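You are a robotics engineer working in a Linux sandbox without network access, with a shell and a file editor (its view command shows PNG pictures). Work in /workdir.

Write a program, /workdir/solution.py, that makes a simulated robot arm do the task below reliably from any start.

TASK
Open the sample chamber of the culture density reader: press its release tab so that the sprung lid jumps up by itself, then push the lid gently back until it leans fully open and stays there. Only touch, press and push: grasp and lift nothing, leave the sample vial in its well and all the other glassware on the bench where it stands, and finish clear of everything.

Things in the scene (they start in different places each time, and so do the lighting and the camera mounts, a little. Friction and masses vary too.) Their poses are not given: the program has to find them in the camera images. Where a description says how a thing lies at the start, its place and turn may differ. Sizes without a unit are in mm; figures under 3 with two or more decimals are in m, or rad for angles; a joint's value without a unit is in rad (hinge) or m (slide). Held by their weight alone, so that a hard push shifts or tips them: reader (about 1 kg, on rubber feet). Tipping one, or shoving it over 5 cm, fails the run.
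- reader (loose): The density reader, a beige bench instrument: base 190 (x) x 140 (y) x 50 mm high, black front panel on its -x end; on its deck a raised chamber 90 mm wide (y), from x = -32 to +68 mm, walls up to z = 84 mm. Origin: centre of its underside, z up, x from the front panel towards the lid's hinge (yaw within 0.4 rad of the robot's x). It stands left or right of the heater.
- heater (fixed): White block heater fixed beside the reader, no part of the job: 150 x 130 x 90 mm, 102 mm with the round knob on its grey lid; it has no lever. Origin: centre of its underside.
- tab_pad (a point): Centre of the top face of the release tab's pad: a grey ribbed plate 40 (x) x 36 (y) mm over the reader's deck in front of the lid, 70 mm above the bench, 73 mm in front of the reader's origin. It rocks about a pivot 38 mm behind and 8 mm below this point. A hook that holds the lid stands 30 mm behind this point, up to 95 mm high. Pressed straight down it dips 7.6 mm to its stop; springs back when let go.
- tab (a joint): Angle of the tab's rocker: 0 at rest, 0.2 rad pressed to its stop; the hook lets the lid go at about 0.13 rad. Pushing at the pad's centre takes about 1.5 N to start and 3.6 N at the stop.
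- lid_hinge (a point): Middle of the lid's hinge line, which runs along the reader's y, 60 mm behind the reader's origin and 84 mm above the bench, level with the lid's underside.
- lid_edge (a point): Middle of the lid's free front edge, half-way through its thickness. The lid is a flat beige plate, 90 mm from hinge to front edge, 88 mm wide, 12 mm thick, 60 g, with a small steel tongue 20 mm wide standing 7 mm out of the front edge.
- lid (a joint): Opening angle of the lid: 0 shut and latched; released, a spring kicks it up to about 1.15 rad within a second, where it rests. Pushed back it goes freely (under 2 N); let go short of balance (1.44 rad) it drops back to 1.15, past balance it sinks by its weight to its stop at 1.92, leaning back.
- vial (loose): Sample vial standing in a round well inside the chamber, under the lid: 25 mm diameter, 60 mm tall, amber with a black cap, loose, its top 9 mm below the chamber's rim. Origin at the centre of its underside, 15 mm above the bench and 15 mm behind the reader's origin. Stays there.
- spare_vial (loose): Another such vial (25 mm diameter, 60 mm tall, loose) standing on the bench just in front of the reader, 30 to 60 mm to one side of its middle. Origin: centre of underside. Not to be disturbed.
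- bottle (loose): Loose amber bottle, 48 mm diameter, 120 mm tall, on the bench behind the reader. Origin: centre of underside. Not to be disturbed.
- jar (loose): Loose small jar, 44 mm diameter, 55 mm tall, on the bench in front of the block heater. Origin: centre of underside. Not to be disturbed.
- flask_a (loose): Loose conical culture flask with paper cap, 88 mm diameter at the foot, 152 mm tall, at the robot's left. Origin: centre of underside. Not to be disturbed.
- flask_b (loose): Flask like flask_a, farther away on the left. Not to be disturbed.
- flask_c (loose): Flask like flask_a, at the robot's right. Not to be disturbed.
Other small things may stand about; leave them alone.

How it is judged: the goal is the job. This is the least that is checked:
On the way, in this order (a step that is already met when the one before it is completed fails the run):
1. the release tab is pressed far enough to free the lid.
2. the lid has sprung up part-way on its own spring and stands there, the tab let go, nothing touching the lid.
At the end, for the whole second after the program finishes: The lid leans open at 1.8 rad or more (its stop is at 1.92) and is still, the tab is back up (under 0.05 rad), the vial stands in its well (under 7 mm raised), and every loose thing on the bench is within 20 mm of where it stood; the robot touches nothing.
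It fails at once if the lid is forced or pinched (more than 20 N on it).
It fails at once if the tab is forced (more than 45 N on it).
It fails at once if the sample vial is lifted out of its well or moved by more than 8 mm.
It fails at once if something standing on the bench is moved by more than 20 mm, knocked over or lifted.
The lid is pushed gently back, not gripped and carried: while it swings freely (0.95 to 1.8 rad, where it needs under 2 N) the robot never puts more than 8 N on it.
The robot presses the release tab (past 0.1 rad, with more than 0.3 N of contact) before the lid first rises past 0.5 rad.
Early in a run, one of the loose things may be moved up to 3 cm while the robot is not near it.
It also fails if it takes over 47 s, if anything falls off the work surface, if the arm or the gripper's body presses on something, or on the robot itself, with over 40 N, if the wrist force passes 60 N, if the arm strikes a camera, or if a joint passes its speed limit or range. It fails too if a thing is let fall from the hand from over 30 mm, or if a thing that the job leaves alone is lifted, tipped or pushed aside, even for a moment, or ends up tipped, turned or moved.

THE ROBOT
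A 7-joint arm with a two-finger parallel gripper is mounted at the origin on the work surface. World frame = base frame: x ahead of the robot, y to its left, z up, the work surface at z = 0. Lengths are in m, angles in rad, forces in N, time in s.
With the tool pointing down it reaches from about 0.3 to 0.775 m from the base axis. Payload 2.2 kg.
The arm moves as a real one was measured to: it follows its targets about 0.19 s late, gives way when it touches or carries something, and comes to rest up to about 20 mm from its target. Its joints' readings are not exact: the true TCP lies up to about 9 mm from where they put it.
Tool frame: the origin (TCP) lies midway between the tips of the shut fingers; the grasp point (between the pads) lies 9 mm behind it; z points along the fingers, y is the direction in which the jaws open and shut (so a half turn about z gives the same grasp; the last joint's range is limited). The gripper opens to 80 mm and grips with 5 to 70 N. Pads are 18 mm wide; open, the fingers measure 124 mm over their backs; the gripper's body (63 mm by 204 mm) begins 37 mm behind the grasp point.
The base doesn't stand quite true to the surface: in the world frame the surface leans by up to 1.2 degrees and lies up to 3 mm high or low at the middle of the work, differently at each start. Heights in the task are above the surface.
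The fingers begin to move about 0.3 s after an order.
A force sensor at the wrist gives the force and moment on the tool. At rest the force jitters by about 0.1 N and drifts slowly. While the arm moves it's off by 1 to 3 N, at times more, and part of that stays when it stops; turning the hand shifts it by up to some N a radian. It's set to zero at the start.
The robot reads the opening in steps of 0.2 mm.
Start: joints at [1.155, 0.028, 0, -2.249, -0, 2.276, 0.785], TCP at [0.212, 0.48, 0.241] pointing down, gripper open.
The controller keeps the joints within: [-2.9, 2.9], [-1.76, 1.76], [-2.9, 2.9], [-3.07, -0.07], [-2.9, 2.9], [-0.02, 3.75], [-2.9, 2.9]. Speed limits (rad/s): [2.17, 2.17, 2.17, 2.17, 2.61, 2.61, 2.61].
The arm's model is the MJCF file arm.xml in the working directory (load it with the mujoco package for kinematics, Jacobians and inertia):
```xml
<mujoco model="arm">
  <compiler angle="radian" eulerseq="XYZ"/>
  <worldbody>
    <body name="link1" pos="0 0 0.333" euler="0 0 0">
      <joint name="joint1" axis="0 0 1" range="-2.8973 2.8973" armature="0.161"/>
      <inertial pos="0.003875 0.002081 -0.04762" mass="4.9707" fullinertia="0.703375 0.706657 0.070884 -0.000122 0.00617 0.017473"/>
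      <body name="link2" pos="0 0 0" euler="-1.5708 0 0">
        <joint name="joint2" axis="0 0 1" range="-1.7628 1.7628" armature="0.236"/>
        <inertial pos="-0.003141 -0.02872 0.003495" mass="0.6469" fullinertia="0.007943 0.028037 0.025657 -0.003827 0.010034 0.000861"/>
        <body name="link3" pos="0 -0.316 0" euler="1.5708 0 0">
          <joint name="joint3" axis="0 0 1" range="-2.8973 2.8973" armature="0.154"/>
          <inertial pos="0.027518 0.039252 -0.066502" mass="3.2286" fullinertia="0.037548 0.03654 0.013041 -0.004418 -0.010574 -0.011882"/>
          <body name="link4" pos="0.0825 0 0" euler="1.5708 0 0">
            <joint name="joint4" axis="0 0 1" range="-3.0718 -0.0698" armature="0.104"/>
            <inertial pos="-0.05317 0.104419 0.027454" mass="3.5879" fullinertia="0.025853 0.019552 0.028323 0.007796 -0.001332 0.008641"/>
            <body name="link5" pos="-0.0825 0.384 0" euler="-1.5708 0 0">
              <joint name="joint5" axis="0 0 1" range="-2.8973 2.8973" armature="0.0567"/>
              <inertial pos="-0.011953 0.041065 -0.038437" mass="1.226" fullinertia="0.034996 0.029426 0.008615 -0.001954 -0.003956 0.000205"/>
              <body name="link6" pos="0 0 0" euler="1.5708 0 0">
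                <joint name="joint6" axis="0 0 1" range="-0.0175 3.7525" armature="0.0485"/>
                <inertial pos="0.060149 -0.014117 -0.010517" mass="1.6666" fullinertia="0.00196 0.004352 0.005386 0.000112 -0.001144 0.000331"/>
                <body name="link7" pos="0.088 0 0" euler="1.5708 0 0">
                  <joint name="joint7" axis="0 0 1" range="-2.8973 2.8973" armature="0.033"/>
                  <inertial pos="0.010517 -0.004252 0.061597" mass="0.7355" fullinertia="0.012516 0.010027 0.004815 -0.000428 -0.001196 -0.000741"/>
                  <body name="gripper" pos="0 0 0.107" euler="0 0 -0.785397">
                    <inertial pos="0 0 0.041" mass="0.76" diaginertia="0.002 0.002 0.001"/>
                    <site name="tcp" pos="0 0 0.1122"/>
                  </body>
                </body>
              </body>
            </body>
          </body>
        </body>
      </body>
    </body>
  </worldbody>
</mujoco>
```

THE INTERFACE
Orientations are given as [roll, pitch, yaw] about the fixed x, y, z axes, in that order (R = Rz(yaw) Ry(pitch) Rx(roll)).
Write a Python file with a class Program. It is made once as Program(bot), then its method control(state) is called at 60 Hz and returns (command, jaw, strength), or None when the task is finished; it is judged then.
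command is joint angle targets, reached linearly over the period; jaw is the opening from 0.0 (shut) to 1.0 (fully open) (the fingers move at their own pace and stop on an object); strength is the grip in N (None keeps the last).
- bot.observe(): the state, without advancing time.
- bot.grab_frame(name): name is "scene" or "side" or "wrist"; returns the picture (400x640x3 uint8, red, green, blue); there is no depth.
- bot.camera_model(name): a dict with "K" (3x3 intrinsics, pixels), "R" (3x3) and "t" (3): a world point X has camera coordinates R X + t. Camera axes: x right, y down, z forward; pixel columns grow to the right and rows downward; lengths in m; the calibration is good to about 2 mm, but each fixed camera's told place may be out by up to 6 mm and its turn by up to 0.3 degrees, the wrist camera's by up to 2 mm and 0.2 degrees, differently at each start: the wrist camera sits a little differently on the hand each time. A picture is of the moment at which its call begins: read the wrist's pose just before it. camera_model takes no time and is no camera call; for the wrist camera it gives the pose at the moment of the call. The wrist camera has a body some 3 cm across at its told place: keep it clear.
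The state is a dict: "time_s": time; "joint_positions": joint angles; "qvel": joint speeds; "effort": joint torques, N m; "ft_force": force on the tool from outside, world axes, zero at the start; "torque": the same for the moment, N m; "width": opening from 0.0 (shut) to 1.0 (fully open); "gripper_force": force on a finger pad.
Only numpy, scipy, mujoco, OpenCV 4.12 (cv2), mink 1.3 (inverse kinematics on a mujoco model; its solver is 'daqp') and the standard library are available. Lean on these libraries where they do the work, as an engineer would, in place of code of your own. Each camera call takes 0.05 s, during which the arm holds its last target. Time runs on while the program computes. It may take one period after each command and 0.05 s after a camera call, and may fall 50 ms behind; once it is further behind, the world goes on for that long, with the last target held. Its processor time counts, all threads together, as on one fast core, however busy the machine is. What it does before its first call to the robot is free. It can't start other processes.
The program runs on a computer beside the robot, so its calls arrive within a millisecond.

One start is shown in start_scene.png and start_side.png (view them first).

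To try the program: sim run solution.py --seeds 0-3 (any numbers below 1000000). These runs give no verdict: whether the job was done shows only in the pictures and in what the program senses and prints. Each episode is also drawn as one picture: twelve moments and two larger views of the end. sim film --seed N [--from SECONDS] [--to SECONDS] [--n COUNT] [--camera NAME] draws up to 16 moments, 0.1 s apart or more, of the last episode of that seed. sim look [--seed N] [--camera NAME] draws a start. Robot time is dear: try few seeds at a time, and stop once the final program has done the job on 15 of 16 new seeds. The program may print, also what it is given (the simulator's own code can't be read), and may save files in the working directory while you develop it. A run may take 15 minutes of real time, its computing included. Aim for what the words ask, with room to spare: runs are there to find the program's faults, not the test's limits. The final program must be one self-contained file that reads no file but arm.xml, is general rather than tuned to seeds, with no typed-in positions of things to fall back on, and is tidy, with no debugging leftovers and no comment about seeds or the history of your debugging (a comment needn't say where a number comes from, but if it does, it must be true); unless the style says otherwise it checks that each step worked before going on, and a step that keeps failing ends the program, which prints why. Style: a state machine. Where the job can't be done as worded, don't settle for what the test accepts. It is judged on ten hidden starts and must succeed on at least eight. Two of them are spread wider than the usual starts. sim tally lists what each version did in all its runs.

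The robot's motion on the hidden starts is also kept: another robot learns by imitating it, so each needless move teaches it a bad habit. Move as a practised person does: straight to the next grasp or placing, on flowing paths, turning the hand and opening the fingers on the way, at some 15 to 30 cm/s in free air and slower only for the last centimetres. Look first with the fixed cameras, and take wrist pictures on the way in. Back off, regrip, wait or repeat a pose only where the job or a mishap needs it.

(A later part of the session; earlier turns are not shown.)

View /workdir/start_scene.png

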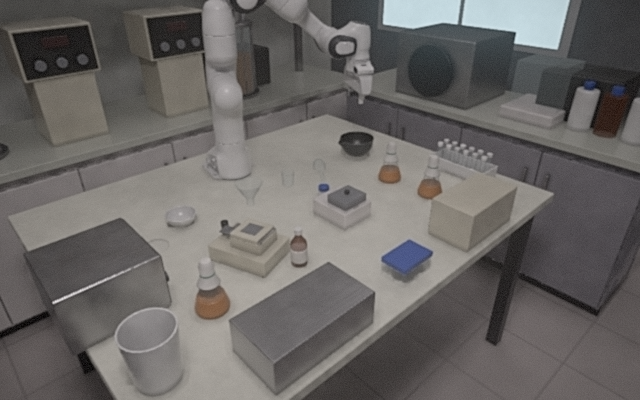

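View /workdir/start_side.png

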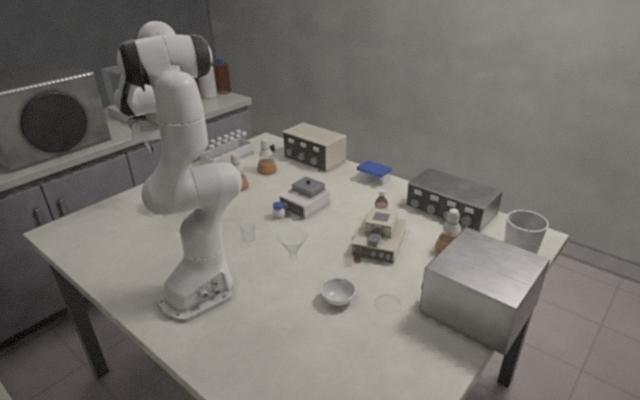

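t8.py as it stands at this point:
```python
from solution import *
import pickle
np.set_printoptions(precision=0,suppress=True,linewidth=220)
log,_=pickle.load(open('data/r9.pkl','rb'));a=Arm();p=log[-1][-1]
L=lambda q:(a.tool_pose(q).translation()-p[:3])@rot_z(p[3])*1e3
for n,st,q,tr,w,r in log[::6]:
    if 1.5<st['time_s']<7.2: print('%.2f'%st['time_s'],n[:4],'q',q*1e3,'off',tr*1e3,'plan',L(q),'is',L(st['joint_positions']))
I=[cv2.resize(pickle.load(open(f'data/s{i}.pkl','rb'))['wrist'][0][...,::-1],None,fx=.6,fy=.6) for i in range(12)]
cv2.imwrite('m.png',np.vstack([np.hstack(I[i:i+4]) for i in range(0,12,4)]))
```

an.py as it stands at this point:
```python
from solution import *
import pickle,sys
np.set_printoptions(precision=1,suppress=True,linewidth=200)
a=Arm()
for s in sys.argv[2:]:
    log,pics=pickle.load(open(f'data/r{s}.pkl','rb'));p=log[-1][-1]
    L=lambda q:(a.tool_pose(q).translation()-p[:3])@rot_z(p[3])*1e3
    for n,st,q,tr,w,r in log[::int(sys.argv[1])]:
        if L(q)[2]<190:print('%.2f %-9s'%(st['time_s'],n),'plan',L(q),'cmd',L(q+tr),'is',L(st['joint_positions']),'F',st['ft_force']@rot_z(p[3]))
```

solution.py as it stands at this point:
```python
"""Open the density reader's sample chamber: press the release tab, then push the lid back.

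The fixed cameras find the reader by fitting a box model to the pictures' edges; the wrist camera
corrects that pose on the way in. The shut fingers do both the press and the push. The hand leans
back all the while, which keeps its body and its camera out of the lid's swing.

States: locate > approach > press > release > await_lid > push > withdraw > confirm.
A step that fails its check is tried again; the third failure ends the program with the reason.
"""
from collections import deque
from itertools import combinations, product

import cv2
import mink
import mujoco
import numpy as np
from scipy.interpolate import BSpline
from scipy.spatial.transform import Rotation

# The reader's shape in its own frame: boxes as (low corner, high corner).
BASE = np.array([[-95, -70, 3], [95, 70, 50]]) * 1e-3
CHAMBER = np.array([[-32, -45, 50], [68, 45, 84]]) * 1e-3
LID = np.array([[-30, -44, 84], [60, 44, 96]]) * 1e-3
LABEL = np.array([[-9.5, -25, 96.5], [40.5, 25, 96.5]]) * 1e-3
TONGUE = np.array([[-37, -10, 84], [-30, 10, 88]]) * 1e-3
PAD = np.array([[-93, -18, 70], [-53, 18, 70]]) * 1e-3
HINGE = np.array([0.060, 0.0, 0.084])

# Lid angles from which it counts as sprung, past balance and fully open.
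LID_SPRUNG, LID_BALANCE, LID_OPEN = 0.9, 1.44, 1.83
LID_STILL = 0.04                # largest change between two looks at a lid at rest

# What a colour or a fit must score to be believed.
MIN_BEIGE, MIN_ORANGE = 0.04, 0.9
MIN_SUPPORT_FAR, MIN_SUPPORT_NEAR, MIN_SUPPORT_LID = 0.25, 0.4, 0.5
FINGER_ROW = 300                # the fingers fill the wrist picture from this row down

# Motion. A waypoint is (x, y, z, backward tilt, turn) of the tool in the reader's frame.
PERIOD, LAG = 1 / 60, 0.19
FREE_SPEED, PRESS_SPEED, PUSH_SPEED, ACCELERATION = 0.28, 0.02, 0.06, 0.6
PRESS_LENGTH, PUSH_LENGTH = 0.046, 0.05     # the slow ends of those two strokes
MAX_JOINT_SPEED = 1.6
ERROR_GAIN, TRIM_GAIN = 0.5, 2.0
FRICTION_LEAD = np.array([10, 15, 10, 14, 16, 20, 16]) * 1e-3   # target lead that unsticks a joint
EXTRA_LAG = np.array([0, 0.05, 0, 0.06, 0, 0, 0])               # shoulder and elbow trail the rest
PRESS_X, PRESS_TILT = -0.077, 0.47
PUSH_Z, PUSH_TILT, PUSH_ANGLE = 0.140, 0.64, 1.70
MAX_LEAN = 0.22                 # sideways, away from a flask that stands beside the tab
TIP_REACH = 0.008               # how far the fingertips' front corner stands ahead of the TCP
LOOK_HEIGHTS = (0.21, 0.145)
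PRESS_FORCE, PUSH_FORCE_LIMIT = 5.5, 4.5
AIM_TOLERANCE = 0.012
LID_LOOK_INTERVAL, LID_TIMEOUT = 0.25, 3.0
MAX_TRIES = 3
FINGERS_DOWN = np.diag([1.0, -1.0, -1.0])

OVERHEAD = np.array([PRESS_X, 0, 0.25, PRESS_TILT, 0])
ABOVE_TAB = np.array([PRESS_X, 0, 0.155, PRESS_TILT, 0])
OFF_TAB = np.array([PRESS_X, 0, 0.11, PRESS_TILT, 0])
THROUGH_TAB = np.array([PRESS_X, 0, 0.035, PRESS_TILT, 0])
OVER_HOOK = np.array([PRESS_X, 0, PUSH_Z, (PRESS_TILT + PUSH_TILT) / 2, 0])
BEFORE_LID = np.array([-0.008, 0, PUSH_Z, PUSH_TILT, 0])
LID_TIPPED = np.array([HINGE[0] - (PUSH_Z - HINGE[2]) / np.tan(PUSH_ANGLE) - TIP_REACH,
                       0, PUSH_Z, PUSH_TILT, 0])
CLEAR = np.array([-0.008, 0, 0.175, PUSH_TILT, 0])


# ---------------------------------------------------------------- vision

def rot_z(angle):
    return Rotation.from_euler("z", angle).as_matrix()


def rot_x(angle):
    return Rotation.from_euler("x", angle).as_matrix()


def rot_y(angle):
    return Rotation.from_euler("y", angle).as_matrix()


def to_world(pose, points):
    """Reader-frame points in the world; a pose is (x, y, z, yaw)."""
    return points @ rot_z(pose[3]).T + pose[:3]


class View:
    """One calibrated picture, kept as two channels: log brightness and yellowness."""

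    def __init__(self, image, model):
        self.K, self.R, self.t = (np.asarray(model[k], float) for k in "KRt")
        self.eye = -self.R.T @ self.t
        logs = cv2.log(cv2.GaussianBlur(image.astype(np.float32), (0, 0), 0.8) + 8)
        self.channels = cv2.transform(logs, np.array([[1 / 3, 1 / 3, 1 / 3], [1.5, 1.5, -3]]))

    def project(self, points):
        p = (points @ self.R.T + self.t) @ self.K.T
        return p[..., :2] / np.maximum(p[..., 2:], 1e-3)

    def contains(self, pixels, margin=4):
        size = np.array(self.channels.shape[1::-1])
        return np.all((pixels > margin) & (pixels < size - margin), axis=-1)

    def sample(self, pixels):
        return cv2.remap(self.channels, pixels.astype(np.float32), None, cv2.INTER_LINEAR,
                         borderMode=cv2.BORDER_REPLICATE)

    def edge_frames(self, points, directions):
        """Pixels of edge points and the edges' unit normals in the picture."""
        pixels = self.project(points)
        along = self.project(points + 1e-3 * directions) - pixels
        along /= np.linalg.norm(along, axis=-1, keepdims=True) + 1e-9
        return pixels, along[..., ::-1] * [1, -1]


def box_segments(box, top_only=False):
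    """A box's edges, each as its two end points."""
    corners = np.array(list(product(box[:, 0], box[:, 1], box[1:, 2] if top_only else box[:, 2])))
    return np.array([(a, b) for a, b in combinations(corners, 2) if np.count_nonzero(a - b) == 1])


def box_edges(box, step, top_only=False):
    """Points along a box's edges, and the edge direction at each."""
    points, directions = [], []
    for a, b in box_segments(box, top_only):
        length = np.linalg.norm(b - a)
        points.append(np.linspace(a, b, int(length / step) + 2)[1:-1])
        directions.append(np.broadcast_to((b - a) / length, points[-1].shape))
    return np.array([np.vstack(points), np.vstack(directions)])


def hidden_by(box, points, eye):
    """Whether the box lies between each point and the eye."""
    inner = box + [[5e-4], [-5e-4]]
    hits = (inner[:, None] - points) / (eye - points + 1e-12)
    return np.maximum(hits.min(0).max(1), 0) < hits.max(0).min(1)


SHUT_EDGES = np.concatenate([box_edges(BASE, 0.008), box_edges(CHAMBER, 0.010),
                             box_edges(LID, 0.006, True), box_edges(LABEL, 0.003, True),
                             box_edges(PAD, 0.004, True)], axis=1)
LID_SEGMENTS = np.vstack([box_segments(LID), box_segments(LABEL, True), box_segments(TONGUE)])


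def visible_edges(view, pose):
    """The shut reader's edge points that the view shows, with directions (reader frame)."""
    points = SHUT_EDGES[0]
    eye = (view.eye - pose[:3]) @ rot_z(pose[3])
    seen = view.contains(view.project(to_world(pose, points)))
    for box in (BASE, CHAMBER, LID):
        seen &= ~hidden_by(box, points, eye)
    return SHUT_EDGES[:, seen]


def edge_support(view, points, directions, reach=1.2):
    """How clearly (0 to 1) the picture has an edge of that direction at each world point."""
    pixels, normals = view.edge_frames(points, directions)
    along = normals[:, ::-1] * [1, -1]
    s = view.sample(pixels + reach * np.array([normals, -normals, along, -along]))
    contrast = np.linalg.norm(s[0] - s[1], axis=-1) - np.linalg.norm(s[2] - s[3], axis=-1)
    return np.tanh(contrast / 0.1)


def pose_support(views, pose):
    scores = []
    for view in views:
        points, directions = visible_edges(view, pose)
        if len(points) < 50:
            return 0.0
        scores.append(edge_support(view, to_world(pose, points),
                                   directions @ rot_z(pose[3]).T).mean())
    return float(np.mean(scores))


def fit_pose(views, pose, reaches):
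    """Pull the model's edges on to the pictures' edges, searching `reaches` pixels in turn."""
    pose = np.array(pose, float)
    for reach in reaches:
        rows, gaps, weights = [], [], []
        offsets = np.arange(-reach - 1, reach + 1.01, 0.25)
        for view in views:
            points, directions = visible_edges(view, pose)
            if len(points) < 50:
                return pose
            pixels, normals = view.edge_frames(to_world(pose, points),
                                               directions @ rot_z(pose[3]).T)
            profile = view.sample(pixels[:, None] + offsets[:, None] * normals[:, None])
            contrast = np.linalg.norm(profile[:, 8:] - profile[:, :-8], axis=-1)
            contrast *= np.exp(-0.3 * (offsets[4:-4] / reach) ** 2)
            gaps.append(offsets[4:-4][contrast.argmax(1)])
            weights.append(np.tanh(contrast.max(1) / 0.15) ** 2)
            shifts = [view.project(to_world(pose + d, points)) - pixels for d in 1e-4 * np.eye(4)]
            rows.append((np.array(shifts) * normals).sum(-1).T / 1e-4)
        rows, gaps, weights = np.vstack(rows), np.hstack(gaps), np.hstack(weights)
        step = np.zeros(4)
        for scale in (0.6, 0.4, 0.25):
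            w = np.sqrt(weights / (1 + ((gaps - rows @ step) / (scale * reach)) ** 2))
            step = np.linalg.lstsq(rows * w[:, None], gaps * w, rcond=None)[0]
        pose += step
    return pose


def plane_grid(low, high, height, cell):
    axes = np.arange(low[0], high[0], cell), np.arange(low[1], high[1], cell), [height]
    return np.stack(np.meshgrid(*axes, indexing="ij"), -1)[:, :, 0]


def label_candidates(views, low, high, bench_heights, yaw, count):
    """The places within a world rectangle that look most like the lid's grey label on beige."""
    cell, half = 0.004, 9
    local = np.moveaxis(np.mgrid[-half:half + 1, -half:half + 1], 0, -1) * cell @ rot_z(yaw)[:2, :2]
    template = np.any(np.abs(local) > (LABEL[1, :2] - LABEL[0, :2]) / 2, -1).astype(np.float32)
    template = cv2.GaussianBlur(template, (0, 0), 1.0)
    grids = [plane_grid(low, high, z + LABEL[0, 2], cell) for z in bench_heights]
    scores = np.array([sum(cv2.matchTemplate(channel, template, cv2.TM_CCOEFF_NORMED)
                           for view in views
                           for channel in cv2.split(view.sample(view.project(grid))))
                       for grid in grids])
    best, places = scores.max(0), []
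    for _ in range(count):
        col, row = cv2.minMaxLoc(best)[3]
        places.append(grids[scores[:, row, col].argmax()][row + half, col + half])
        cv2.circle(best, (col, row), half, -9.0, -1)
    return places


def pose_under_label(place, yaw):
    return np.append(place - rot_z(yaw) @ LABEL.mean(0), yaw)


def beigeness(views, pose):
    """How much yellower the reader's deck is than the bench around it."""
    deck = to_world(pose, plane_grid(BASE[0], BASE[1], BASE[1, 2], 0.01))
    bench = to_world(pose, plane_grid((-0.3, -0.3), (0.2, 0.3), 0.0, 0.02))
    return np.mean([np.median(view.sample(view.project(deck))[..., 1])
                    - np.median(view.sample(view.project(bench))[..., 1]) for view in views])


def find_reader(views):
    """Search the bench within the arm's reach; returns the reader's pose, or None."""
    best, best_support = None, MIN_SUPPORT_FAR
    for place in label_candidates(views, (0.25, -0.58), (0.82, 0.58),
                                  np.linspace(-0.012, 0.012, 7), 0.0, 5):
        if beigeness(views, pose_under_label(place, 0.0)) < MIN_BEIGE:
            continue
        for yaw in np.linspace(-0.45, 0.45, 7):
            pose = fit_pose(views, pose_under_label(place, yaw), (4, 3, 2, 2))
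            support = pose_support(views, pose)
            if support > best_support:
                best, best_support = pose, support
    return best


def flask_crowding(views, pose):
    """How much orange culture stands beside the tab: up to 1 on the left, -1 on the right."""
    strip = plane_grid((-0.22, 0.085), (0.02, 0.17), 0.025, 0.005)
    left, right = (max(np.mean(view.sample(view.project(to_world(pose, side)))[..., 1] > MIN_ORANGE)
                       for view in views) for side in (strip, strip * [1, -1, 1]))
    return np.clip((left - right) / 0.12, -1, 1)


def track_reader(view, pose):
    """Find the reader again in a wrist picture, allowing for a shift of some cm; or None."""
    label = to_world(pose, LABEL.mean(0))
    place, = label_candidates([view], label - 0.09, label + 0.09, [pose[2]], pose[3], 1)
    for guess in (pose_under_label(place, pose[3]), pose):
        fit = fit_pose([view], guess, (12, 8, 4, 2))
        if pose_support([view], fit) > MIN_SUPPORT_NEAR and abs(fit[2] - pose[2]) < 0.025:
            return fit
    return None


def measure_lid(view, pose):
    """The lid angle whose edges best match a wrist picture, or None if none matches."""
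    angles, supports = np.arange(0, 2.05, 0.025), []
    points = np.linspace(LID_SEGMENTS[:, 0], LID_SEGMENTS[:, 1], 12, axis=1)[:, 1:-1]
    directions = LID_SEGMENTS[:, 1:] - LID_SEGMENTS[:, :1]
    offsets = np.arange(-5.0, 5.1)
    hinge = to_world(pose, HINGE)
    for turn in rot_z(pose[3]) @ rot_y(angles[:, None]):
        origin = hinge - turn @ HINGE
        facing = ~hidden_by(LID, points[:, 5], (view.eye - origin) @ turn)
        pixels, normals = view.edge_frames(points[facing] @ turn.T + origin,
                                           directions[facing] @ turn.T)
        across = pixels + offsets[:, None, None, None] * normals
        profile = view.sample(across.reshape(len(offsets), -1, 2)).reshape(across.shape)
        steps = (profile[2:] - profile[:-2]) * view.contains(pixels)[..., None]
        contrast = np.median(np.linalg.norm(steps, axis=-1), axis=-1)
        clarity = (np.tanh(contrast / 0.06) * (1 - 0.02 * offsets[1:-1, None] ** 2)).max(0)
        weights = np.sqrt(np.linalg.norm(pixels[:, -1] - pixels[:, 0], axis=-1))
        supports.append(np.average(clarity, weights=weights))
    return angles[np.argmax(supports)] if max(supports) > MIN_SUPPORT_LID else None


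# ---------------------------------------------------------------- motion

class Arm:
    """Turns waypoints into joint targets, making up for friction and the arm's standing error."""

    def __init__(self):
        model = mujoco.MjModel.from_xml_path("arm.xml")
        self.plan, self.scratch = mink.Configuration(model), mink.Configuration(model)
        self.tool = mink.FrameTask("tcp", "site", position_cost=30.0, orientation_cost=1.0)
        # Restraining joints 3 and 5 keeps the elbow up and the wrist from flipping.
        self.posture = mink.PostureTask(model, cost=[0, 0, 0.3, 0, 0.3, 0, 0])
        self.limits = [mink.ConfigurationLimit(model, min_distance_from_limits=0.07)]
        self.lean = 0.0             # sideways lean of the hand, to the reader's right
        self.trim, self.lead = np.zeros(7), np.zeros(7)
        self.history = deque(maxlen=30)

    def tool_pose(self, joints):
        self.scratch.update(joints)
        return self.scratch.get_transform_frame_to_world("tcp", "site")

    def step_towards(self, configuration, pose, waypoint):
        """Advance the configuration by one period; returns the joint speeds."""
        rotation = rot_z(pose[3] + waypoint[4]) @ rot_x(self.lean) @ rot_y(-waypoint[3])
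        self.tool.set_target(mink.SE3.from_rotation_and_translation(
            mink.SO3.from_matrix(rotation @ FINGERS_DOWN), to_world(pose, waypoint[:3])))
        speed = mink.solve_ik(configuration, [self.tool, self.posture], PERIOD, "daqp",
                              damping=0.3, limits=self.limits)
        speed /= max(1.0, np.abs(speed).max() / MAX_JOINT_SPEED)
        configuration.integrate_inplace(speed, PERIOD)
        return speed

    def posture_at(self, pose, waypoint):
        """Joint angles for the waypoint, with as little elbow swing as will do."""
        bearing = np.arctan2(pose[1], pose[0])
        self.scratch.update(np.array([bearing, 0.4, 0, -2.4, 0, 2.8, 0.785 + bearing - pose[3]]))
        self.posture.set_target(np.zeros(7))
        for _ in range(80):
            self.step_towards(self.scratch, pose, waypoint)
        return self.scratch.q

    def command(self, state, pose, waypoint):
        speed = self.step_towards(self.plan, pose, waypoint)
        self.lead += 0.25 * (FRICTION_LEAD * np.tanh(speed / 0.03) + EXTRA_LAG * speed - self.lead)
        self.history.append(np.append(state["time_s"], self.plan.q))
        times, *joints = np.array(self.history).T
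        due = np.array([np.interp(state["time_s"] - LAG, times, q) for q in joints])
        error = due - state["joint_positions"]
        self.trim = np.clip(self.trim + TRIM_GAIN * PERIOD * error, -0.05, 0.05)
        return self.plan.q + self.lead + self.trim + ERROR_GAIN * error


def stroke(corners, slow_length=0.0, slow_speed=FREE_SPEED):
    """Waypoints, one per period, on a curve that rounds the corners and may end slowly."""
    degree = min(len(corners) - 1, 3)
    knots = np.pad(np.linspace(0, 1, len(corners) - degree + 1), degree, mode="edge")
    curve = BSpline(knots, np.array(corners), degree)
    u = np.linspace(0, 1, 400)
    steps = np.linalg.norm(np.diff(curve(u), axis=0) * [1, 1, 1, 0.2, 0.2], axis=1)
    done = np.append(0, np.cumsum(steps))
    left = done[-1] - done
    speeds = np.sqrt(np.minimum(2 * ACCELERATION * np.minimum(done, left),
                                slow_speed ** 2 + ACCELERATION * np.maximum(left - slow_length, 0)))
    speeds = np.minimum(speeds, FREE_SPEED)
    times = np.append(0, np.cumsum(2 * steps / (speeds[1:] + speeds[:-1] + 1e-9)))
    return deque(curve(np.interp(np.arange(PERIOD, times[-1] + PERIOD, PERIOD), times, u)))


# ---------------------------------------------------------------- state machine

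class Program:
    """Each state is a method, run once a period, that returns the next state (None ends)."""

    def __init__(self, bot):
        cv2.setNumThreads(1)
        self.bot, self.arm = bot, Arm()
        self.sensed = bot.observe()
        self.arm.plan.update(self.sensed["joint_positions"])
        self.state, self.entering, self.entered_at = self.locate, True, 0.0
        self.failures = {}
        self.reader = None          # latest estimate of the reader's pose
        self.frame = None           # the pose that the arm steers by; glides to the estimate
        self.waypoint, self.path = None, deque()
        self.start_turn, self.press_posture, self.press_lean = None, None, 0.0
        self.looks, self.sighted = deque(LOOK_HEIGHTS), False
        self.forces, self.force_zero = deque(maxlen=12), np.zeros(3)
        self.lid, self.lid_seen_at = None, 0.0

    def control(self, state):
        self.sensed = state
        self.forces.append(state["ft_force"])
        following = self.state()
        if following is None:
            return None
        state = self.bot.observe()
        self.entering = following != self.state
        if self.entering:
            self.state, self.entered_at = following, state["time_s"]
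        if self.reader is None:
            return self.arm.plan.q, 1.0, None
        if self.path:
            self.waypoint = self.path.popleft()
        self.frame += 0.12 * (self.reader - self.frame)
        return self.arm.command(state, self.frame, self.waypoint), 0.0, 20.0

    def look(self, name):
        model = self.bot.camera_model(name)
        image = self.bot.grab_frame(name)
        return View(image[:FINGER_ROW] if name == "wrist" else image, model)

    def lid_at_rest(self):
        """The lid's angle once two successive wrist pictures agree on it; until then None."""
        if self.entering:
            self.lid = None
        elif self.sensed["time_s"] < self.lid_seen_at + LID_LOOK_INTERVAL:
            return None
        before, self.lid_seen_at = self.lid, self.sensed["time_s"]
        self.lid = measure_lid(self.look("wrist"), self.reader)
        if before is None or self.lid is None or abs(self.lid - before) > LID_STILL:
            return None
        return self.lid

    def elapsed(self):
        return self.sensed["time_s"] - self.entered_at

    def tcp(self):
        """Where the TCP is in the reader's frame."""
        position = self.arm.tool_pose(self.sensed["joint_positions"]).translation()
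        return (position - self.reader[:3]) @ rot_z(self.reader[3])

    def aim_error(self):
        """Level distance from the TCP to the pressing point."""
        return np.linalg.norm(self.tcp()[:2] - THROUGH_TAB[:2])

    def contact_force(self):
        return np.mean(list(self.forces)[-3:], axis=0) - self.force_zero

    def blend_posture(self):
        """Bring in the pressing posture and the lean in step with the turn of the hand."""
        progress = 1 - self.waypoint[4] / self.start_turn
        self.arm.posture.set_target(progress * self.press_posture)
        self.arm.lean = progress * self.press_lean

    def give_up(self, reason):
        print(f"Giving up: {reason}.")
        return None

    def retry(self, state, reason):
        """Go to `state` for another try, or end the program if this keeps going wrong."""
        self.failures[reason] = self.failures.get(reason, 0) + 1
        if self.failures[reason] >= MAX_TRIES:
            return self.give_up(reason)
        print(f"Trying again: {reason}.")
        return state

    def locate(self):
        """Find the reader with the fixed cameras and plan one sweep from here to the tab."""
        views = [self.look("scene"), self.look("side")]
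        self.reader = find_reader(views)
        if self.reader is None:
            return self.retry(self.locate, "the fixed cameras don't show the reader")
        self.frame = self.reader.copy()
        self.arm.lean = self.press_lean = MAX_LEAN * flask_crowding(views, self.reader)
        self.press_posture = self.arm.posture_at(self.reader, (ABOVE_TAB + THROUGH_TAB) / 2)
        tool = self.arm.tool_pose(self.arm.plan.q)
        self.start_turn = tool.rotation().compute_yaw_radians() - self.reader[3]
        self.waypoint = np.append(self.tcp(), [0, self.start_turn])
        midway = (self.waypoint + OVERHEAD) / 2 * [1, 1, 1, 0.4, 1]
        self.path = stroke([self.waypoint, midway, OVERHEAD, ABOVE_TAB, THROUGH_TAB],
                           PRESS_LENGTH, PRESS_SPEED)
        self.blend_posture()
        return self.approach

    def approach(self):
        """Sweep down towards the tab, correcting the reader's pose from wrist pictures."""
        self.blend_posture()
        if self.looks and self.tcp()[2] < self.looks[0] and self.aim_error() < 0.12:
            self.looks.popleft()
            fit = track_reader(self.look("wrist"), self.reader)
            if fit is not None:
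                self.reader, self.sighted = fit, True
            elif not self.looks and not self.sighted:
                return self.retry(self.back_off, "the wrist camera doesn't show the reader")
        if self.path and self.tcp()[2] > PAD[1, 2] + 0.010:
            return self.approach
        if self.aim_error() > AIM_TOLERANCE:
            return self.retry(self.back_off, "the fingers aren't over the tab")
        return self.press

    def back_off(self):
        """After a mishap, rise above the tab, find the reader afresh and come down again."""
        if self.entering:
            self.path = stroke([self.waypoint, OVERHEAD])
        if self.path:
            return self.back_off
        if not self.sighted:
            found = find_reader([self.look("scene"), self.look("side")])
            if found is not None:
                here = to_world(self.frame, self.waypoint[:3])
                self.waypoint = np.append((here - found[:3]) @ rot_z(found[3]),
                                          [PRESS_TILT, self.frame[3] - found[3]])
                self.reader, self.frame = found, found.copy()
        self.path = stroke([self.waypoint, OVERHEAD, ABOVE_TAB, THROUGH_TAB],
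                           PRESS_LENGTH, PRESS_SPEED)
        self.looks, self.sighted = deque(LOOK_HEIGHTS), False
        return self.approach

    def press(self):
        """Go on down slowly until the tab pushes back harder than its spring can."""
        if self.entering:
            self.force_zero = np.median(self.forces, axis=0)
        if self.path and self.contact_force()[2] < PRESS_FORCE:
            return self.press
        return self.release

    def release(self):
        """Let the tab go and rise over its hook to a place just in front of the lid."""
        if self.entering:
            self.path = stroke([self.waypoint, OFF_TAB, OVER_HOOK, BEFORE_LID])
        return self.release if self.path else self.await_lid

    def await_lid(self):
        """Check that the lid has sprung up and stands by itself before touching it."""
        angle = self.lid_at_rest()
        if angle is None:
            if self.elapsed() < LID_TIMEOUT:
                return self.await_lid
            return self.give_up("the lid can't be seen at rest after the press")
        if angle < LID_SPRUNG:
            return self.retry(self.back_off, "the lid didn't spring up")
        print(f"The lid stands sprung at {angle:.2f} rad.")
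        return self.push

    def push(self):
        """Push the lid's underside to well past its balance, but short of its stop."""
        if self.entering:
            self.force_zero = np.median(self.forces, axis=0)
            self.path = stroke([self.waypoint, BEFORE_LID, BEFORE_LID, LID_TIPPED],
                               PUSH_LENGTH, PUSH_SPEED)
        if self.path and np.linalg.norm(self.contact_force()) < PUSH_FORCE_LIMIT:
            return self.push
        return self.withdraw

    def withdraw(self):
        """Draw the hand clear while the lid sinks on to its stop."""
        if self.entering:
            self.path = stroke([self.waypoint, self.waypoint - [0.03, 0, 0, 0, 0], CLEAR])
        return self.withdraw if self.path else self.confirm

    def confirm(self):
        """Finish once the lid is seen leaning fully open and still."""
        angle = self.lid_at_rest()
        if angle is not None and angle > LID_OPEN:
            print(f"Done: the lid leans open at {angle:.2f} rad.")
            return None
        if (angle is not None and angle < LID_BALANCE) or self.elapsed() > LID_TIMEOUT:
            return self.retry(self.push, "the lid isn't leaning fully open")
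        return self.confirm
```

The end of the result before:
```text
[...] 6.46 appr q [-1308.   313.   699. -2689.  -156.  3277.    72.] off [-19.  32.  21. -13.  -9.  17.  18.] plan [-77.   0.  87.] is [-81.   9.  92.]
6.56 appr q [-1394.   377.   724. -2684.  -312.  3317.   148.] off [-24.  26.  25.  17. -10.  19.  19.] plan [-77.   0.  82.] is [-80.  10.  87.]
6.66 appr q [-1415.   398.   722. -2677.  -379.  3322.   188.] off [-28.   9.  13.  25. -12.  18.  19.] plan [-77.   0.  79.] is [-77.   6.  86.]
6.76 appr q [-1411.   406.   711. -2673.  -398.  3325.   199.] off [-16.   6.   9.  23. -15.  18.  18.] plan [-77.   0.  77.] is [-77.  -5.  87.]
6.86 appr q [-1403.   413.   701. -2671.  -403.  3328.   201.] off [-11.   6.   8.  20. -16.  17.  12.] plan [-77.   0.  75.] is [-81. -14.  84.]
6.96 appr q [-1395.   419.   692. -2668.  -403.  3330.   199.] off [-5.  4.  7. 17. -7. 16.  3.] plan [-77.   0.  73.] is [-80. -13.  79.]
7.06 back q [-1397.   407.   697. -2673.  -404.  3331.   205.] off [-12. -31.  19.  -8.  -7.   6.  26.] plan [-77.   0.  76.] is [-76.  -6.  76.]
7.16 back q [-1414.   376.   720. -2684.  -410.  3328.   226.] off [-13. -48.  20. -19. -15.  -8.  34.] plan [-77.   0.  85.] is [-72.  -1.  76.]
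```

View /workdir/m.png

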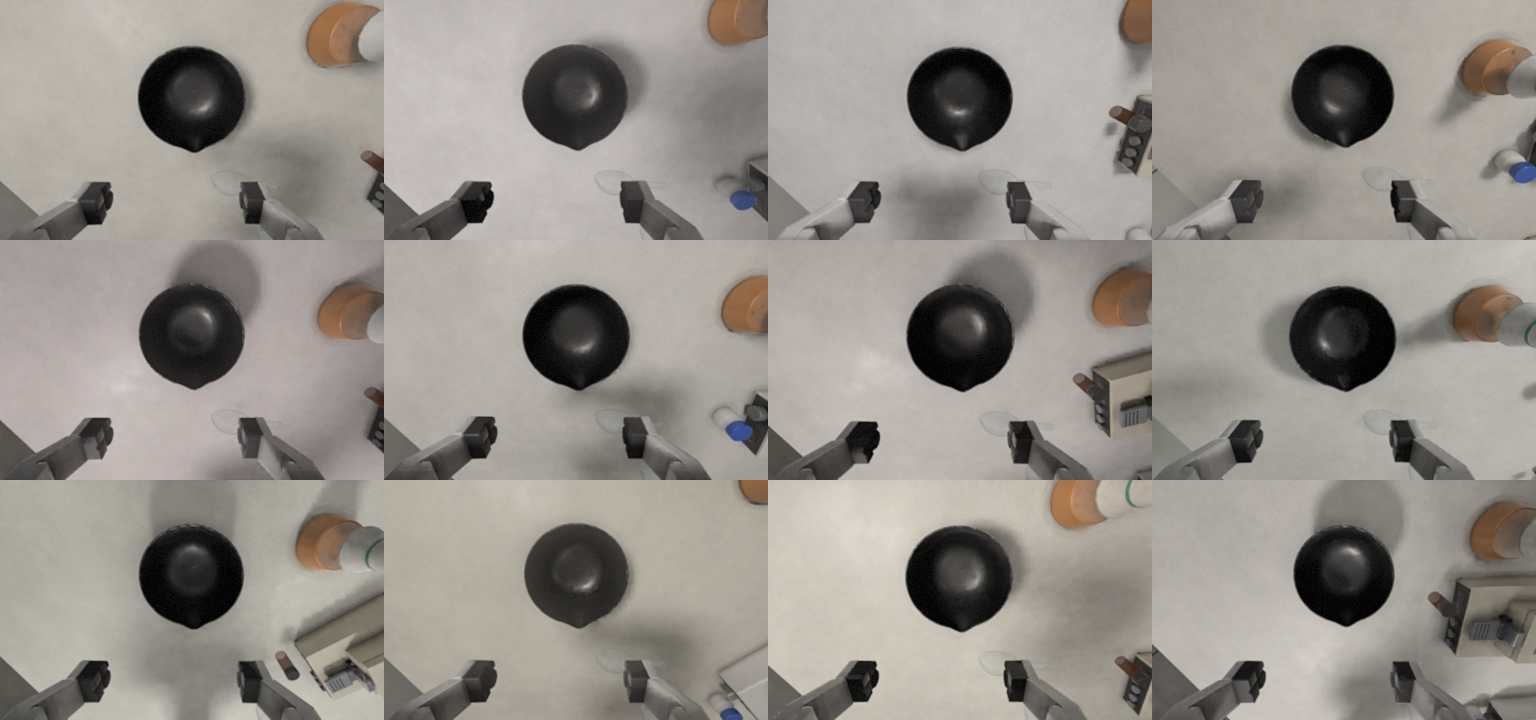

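```bash
cd /workdir; python - <<'E'
s=open('solution.py').read()
def R(a,b):
    global s
    assert s.count(a)==1,a
    s=s.replace(a,b)
def B(a,b,new):
    global s
    i=s.index(a);j=s.index(b,i) if b else len(s);s=s[:i]+new+s[j:]
R("back all the while, which keeps its body and its camera out of the lid's swing.","back all the while, which keeps its body and its camera out of the lid's swing, and leans or turns\naway from any flask that stands close.")
B("# Motion. A waypoint","\n\n# -----",'''# The hand in the tool frame, and what it has to keep clear of.
FINGERS_DOWN = np.diag([1.0, -1.0, -1.0])
HAND_BOXES = np.array([[[-32, -102, -115], [32, 102, -46]], [[-48, -48, -260], [48, 48, -112]]]) * 1e-3
HAND_FRONT = np.array([[32, -44, -46], [32, 0, -46], [32, 44, -46]]) * 1e-3
HAND_HEELS = np.array([[-32, -72, -46], [-32, 72, -46]]) * 1e-3
TIP_REACH = 0.008               # how far the fingertips' front corner stands ahead of the TCP
HINGE_BERTH = np.array([0.108, 0.112, 0.108, 0.139])    # for HAND_FRONT and the wrist camera
HEEL_HEIGHT = 0.078             # above the bench, to clear the spare vial
FLASK_HEIGHTS, FLASK_BERTH = (0.08, 0.105, 0.13), 0.052     # around points on a flask's axis

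# The arm.
PERIOD, LAG = 1 / 60, 0.19
ERROR_GAIN, TRIM_GAIN = 0.5, 2.0
FRICTION_LEAD = np.array([10, 15, 10, 14, 16, 20, 16]) * 1e-3   # target lead that unsticks a joint
EXTRA_LAG = np.array([0, 0.05, 0, 0.06, 0, 0, 0])               # shoulder and elbow trail the rest
MAX_JOINT_SPEED, JOINT_MARGIN = 1.4, 0.07
SWIVEL = [2, 4]                 # joints 3 and 5, which swing the elbow and roll the forearm

# The strokes: places of the TCP in the reader's frame, and how far the hand tilts back.
FREE_SPEED, PRESS_SPEED, PUSH_SPEED, ACCELERATION = 0.28, 0.02, 0.06, 0.6
PRESS_LENGTH, PUSH_LENGTH = 0.046, 0.05     # the slow ends of those two strokes
PRESS_X, PRESS_TILT = -0.077, 0.47
PUSH_Z, PUSH_TILT, PUSH_ANGLE = 0.140, 0.64, 1.70
OVERHEAD, ABOVE_TAB, OVER_HOOK, OFF_TAB, TAB_DOWN, THROUGH_TAB = (
    np.array([PRESS_X, 0, z]) for z in (0.25, 0.155, PUSH_Z, 0.11, 0.064, 0.035))
BEFORE_LID = np.array([-0.008, 0, PUSH_Z])
ON_LID = np.array([0.04, 0, PUSH_Z])
LID_TIPPED = np.array([HINGE[0] - (PUSH_Z - HINGE[2]) / np.tan(PUSH_ANGLE) - TIP_REACH, 0, PUSH_Z])
CLEAR = np.array([-0.008, 0, 0.175])

# The checks.
LOOK_HEIGHTS = (0.21, 0.145)
AIM_TOLERANCE, APPROACH_TIMEOUT = 0.009, 8.0
PRESS_FORCE, PUSH_FORCE_LIMIT = 5.5, 4.5
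LID_LOOK_INTERVAL, LID_TIMEOUT = 0.25, 3.0
MAX_TRIES = 3
''')
B("def rot_x","def rot_y","")
R("\n\nclass View:",'''

def to_reader(pose, points):
    return (points - pose[:3]) @ rot_z(pose[3])


class View:''')
R("(view.eye - pose[:3]) @ rot_z(pose[3])","to_reader(pose, view.eye)")
B("def flask_crowding","def track_reader",'''def find_flasks(views, pose):
    """Places (x, y in the reader's frame) of the flasks near it, told by their orange culture."""
    cell = 0.005
    grid = plane_grid((-0.32, -0.26), (0.16, 0.26), 0.0, cell)
    culture = [(r * np.cos(a), r * np.sin(a), z) for r, z in ((0.039, 0.005), (0.029, 0.033))
               for a in np.arange(8) * np.pi / 4]
    points = to_world(pose, grid.reshape(-1, 3) + np.array(culture)[:, None])
    shares = []
    for view in views:
        pixels = view.project(points)
        orange = (view.sample(pixels)[..., 1] > MIN_ORANGE) & view.contains(pixels, -40)
        shares.append(orange.mean(0).reshape(grid.shape[:2]))
    score = cv2.GaussianBlur(np.sum(shares, 0), (0, 0), 1.0) * (np.max(shares, 0) > 0.7)
    places = []
    while len(places) < 3 and score.max() > 0.7:
        col, row = cv2.minMaxLoc(score)[3]
        places.append(grid[row, col, :2])
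        cv2.circle(score, (col, row), round(0.08 / cell), 0.0, -1)
    return places


''')
B("class Arm:","    def command(",'''class Arm:
    """Turns waypoints into joint targets, making up for friction and the arm's standing error.

    A waypoint is a place (x, y, z) in the reader's frame followed by a posture: the hand's turn,
    lean and pitch in that frame, and the angles of the two swivel joints.
    """

    def __init__(self, joints, camera_model):
        model = mujoco.MjModel.from_xml_path("arm.xml")
        self.plan, self.scratch = mink.Configuration(model, joints), mink.Configuration(model)
        self.tool = mink.FrameTask("tcp", "site", position_cost=30.0, orientation_cost=1.0)
        self.swivel = mink.PostureTask(model, cost=3.0 * np.eye(7)[SWIVEL].sum(0))
        self.limits = [mink.ConfigurationLimit(model, min_distance_from_limits=JOINT_MARGIN)]
        self.bounds = model.jnt_range.T + 1.5 * JOINT_MARGIN * np.array([[1], [-1]])
        eye = -np.transpose(camera_model["R"]) @ camera_model["t"]
        self.front = np.vstack([HAND_FRONT, self.tool_pose(joints).inverse().apply(eye)])
        self.trim, self.lead = np.zeros(7), np.zeros(7)
        self.history = deque(maxlen=30)

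    def tool_pose(self, joints):
        self.scratch.update(joints)
        return self.scratch.get_transform_frame_to_world("tcp", "site")

    def waypoint_of(self, pose, joints):
        tool = self.tool_pose(joints)
        turned = rot_z(-pose[3]) @ tool.rotation().as_matrix() @ FINGERS_DOWN
        return np.r_[to_reader(pose, tool.translation()),
                     Rotation.from_matrix(turned).as_euler("ZXY"), joints[SWIVEL]]

    def choose_joints(self, pose, place, tilt, guess, obstacles):
        """Joints that put the TCP at the place, nearly at the tilt, with the hand well clear."""
        unturn = rot_z(-pose[3])
        wanted = rot_y(-tilt) @ FINGERS_DOWN

        def residuals(joints):
            tool = self.tool_pose(joints).as_matrix()
            rotation, tcp = unturn @ tool[:3, :3], unturn @ (tool[:3, 3] - pose[:3])
            near = ((obstacles - tcp) @ rotation)[:, None]
            gaps = np.linalg.norm(near - near.clip(HAND_BOXES[:, 0], HAND_BOXES[:, 1]), axis=-1)
            from_hinge = np.linalg.norm((self.front @ rotation.T + tcp - HINGE)[:, ::2], axis=1)
            intrusions = np.r_[FLASK_BERTH - gaps.min(0, initial=1.0),
                               2 * (HINGE_BERTH - from_hinge),
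                               2 * (HEEL_HEIGHT - HAND_HEELS @ rotation[2] - tcp[2])]
            return np.r_[300 * (tcp - place), 0.7 * (rotation - wanted).ravel(),
                         0.4 * (joints - guess)[SWIVEL], 40 * np.maximum(intrusions, 0)]

        return least_squares(residuals, guess.clip(*self.bounds), bounds=self.bounds,
                             ftol=1e-4, max_nfev=60).x

    def choose_postures(self, pose, flasks):
        """The postures for pressing and for pushing, each clear of the flasks along its stroke."""
        axes = np.array([(*place, z) for place in flasks for z in FLASK_HEIGHTS]).reshape(-1, 1, 3)
        rise = np.linspace(TAB_DOWN, (OFF_TAB + BEFORE_LID) / 2, 3) - TAB_DOWN
        shove = np.linspace(BEFORE_LID - [0.03, 0, 0], LID_TIPPED, 4) - ON_LID
        bearing = np.arctan2(pose[1], pose[0])
        elbow_up = np.array([bearing, 0.4, 0, -2.4, 0, 3.0, 0.785 + bearing - pose[3]])
        press = self.choose_joints(pose, TAB_DOWN, PRESS_TILT, elbow_up, (axes - rise).reshape(-1, 3))
        push = self.choose_joints(pose, ON_LID, PUSH_TILT, press, (axes - shove).reshape(-1, 3))
        return self.waypoint_of(pose, press)[3:], self.waypoint_of(pose, push)[3:]

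    def step_towards(self, pose, waypoint):
        """Advance the planned joints by one period; returns their speeds."""
        rotation = rot_z(pose[3]) @ Rotation.from_euler("ZXY", waypoint[3:6]).as_matrix()
        self.tool.set_target(mink.SE3.from_rotation_and_translation(
            mink.SO3.from_matrix(rotation @ FINGERS_DOWN), to_world(pose, waypoint[:3])))
        self.swivel.set_target(waypoint[6:] @ np.eye(7)[SWIVEL])
        speed = mink.solve_ik(self.plan, [self.tool, self.swivel], PERIOD, "daqp",
                              damping=0.3, limits=self.limits)
        speed /= max(1.0, np.abs(speed).max() / MAX_JOINT_SPEED)
        self.plan.integrate_inplace(speed, PERIOD)
        return speed

''')
R("self.step_towards(self.plan, pose, waypoint)","self.step_towards(pose, waypoint)")
R("from scipy.spatial","from scipy.optimize import least_squares\nfrom scipy.spatial")
R("* [1, 1, 1, 0.2, 0.2]","* ([1] * 3 + [0.18] * 5)")
R('''        self.bot, self.arm = bot, Arm()
        self.sensed = bot.observe()
        self.arm.plan.update(self.sensed["joint_positions"])
''','''        self.bot, self.sensed = bot, bot.observe()
        self.arm = Arm(self.sensed["joint_positions"], bot.camera_model("wrist"))
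''')
R("self.start_turn, self.press_posture, self.press_lean = None, None, 0.0","self.press_posture, self.push_posture = None, None")
R('''        position = self.arm.tool_pose(self.sensed["joint_positions"]).translation()
        return (position - self.reader[:3]) @ rot_z(self.reader[3])
''','''        tool = self.arm.tool_pose(self.sensed["joint_positions"])
        return to_reader(self.reader, tool.translation())
''')
B("    def blend_posture","    def give_up",'''    def pressing(self, *places):
        return [np.r_[place, self.press_posture] for place in places]

    def pushing(self, *places):
        return [np.r_[place, self.push_posture] for place in places]

    def head_for_tab(self):
        """Plan one sweep from the present joints over the glassware and down through the tab."""
        self.frame = self.reader.copy()
        self.waypoint = self.arm.waypoint_of(self.frame, self.arm.plan.q)
        descent = self.pressing(OVERHEAD, ABOVE_TAB, THROUGH_TAB)
        midway = (self.waypoint + descent[0]) / 2
        self.path = stroke([self.waypoint, midway, *descent], PRESS_LENGTH, PRESS_SPEED)
        self.looks, self.sighted = deque(LOOK_HEIGHTS), False

''')
R("        self.looks, self.sighted = deque(LOOK_HEIGHTS), False\n        self.forces","        self.looks, self.sighted = deque(), False\n        self.forces")
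B("    def locate(","    def press(",'''    def locate(self):
        """Find the reader with the fixed cameras, and the flasks with all three."""
        views = [self.look("scene"), self.look("side")]
        found = find_reader(views)
        if found is None:
            return self.retry(self.locate, "the fixed cameras don't show the reader")
        flasks = find_flasks(views + [self.look("wrist")], found)
        self.reader = found
        self.press_posture, self.push_posture = self.arm.choose_postures(found, flasks)
        self.head_for_tab()
        return self.approach

    def approach(self):
        """Sweep down towards the tab, correcting the reader's pose from wrist pictures."""
        if self.looks and self.tcp()[2] < self.looks[0] and self.aim_error() < 0.12:
            self.looks.popleft()
            fit = track_reader(self.look("wrist"), self.reader)
            if fit is not None:
                self.reader, self.sighted = fit, True
            elif not self.looks and not self.sighted:
                return self.retry(self.back_off, "the wrist camera doesn't show the reader")
        if self.elapsed() > APPROACH_TIMEOUT:
            return self.retry(self.back_off, "the fingers don't get over the tab")
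        if self.tcp()[2] < PAD[1, 2] + 0.012:
            if self.aim_error() < AIM_TOLERANCE:
                return self.press
            self.path.appendleft(self.waypoint)     # go no lower until the aim is good
        return self.approach

    def back_off(self):
        """After a mishap, rise well above the tab and start afresh."""
        if self.entering:
            self.path = stroke([self.waypoint, *self.pressing(OVERHEAD)])
        return self.back_off if self.path else self.locate

''')
R("[self.waypoint, OFF_TAB, OVER_HOOK, BEFORE_LID])","[self.waypoint, *self.pressing(OFF_TAB),\n                                *self.pushing(OVER_HOOK, BEFORE_LID)])")
R("[self.waypoint, BEFORE_LID, BEFORE_LID, LID_TIPPED]","[self.waypoint, *self.pushing(BEFORE_LID, BEFORE_LID, LID_TIPPED)]")
R("            self.path = stroke([self.waypoint, self.waypoint - [0.03, 0, 0, 0, 0], CLEAR])","            back = self.waypoint[:3] - [0.03, 0, 0]\n            self.path = stroke([self.waypoint, *self.pushing(back, CLEAR)])")
open('solution.py','w').write(s)
E
cat > t9.py <<'E'
from solution import *
import pickle,time,sys
np.set_printoptions(precision=2,suppress=True,linewidth=220)
d=pickle.load(open('data/s0.pkl','rb'));q0=d['st']['joint_positions'];cm=d['wrist'][1]
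if len(sys.argv)>1:
  for i in range(12):
    d=pickle.load(open(f'data/s{i}.pkl','rb'));V=[View(*d[n]) for n in('scene','side')];p=find_reader(V);t=time.time()
    print(i,np.array(find_flasks(V+[View(d['wrist'][0][:300],d['wrist'][1])],p)).ravel()*1e3,round(time.time()-t,3))
  for s in (1,11,119,125):
    log,P=pickle.load(open(f'data/r{s}.pkl','rb'));print(s,'fixed',np.ravel(find_flasks([View(*x[3:5]) for x in P[:2]],log[0][-1]))*1e3,'close wrist',np.ravel(find_flasks([View(*x[3:5]) for x in P[2:4]],log[-1][-1]))*1e3)
rng=np.random.default_rng(0);res=[]
cases=[([.626,.236,0,-.286],[(-.03,.128),(-.18,.095)]),([.534,.303,0,-.25],[(-.145,.15)]),([.46,.287,0,-.37],[(-.03,.13),(.09,.15)]),([.55,.28,0,-.4],[(-.12,.12)]),([.6,.28,0,-.4],[(-.16,.11)]),([.53,-.3,0,.35],[(-.09,-.13)]),([.495,-.208,0,.227],[])]
cases+=[([rng.uniform(.43,.66),rng.uniform(-.34,.34),0,rng.uniform(-.45,.45)],[]) for _ in range(80)]
for p,fl in cases:
    p=np.array(p);a=Arm(q0,cm);t=time.process_time();A,B=a.choose_postures(p,fl);t=time.process_time()-t
    pr=lambda *x:[np.r_[y,A] for y in x];pu=lambda *x:[np.r_[y,B] for y in x]
    w=a.waypoint_of(p,q0);D=pr(OVERHEAD,ABOVE_TAB,THROUGH_TAB)
    segs=[[x for x in stroke([w,(w+D[0])/2,*D],PRESS_LENGTH,PRESS_SPEED) if x[2]>.064],stroke(pr(TAB_DOWN,OFF_TAB)+pu(OVER_HOOK,BEFORE_LID)),stroke(pu(BEFORE_LID,LID_TIPPED),.05,.06)]
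    vm=[];gap=1;H=[];low=1;pe=0
    ob=np.array([(*f,z) for f in fl for z in FLASK_HEIGHTS]).reshape(-1,3)
    for k,sg in enumerate(segs):
        v=0
        for x in sg:
            v=max(v,np.abs(a.step_towards(p,x)).max());T=a.tool_pose(a.plan.q).as_matrix();Rm=rot_z(-p[3])@T[:3,:3];c=to_reader(p,T[:3,3]);pe=max(pe,np.linalg.norm(c-x[:3]))
            n=((ob-c)@Rm)[:,None];gap=min(gap,np.linalg.norm(n-n.clip(HAND_BOXES[:,0],HAND_BOXES[:,1]),axis=-1).min(initial=1))
            low=min(low,(HAND_HEELS@Rm[2]+c[2]).min())
            if k:H.append(np.linalg.norm((a.front@Rm.T+c-HINGE)[:,::2],axis=1)-[.09,.097,.09,.097])
        vm.append(v)
    r=np.r_[t,vm,(gap-.023)*1e3,np.min(H,0)*1e3,low*1e3,pe*1e3,A,B];res.append(r)
    if len(res)<8:print(r)
print('cpu v1 v2 v3 flask front*3 cam low poserr A B');print(np.percentile(res[7:],[0,10,50,90,100],axis=0))
E
python t9.py 1
```

```text
0 [] 0.04
1 [] 0.033
2 [-120.  200.    5.  175.] 0.03
3 [] 0.034
4 [] 0.032
5 [ 120. -160.] 0.034
6 [] 0.034
7 [] 0.033
8 [] 0.033
9 [ -20. -220.] 0.035
10 [] 0.032
11 [] 0.033
1 fixed [] close wrist []
11 fixed [] close wrist []
119 fixed [] close wrist []
125 fixed [] close wrist [ 90. 165.]
[ 0.03  0.8   0.51  0.24 23.47 26.18 14.74 17.28 39.66 83.69  0.1  -0.06  0.14 -0.41 -0.36 -0.54  0.03  0.1  -0.58 -0.39 -0.55]
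[ 0.03  0.75  0.7   0.21 30.99 22.36 15.08 21.78 41.92 87.78  0.39  0.03  0.07 -0.43 -0.66 -0.03  0.01  0.02 -0.6  -0.85 -0.06]
[ 0.05  0.93  0.65  0.2  28.99 25.61 14.87 18.13 41.78 89.87  0.42  0.14  0.04 -0.43 -0.83 -0.43  0.02  0.08 -0.56 -0.98 -0.47]
[ 0.03  0.67  1.4   0.16 16.53 23.08 14.95 14.3  41.23 93.09  2.66  0.75  0.01 -0.4  -0.25 -0.62 -0.04  0.02 -0.55 -0.37 -0.76]
[ 0.04  0.77  1.16  0.21 18.22 24.03 14.91 19.62 41.48 77.17  0.15  0.48  0.16 -0.51 -0.19  0.2   0.04  0.06 -0.54 -0.69  0.01]
[ 0.05  0.9   1.07  0.19 25.65 19.07 14.89 24.48 49.9  77.58  0.28 -0.43 -0.16 -0.49  0.3  -0.15 -0.05 -0.07 -0.54  0.8  -0.03]
[  0.04   1.03   0.59   0.2  977.    22.63  15.    21.34  41.51  81.45   0.12   0.11   0.14  -0.45   0.53   0.99   0.01   0.02  -0.57   0.6    1.1 ]
cpu v1 v2 v3 flask front*3 cam low poserr A B
[[  0.02   0.64   0.46   0.16 977.    17.84  14.65  16.78  40.43  77.69   0.03  -0.35  -0.21  -0.49  -0.73  -1.58  -0.07  -0.1   -0.69  -1.11  -1.71]
 [  0.02   0.72   0.5    0.21 977.    19.26  14.9   19.53  41.33  78.15   0.03  -0.06  -0.11  -0.47  -0.49  -0.19  -0.05  -0.07  -0.64  -0.64  -0.27]
 [  0.03   0.86   0.6    0.28 977.    22.42  15.    21.64  43.41  86.33   0.13   0.01   0.02  -0.45  -0.05   0.04   0.01   0.01  -0.62  -0.07   0.04]
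 [  0.05   1.18   0.87   0.33 977.    24.38  15.05  24.62  46.87  89.77   0.7    0.12   0.16  -0.42   0.34   0.7    0.04   0.06  -0.56   0.48   0.87]
 [  0.05   1.4    1.4    0.37 977.    26.69  15.21  25.81  47.51  92.81  11.81   0.39   0.17  -0.37   0.63   2.11   0.13   0.12  -0.51   0.81   2.15]]
```

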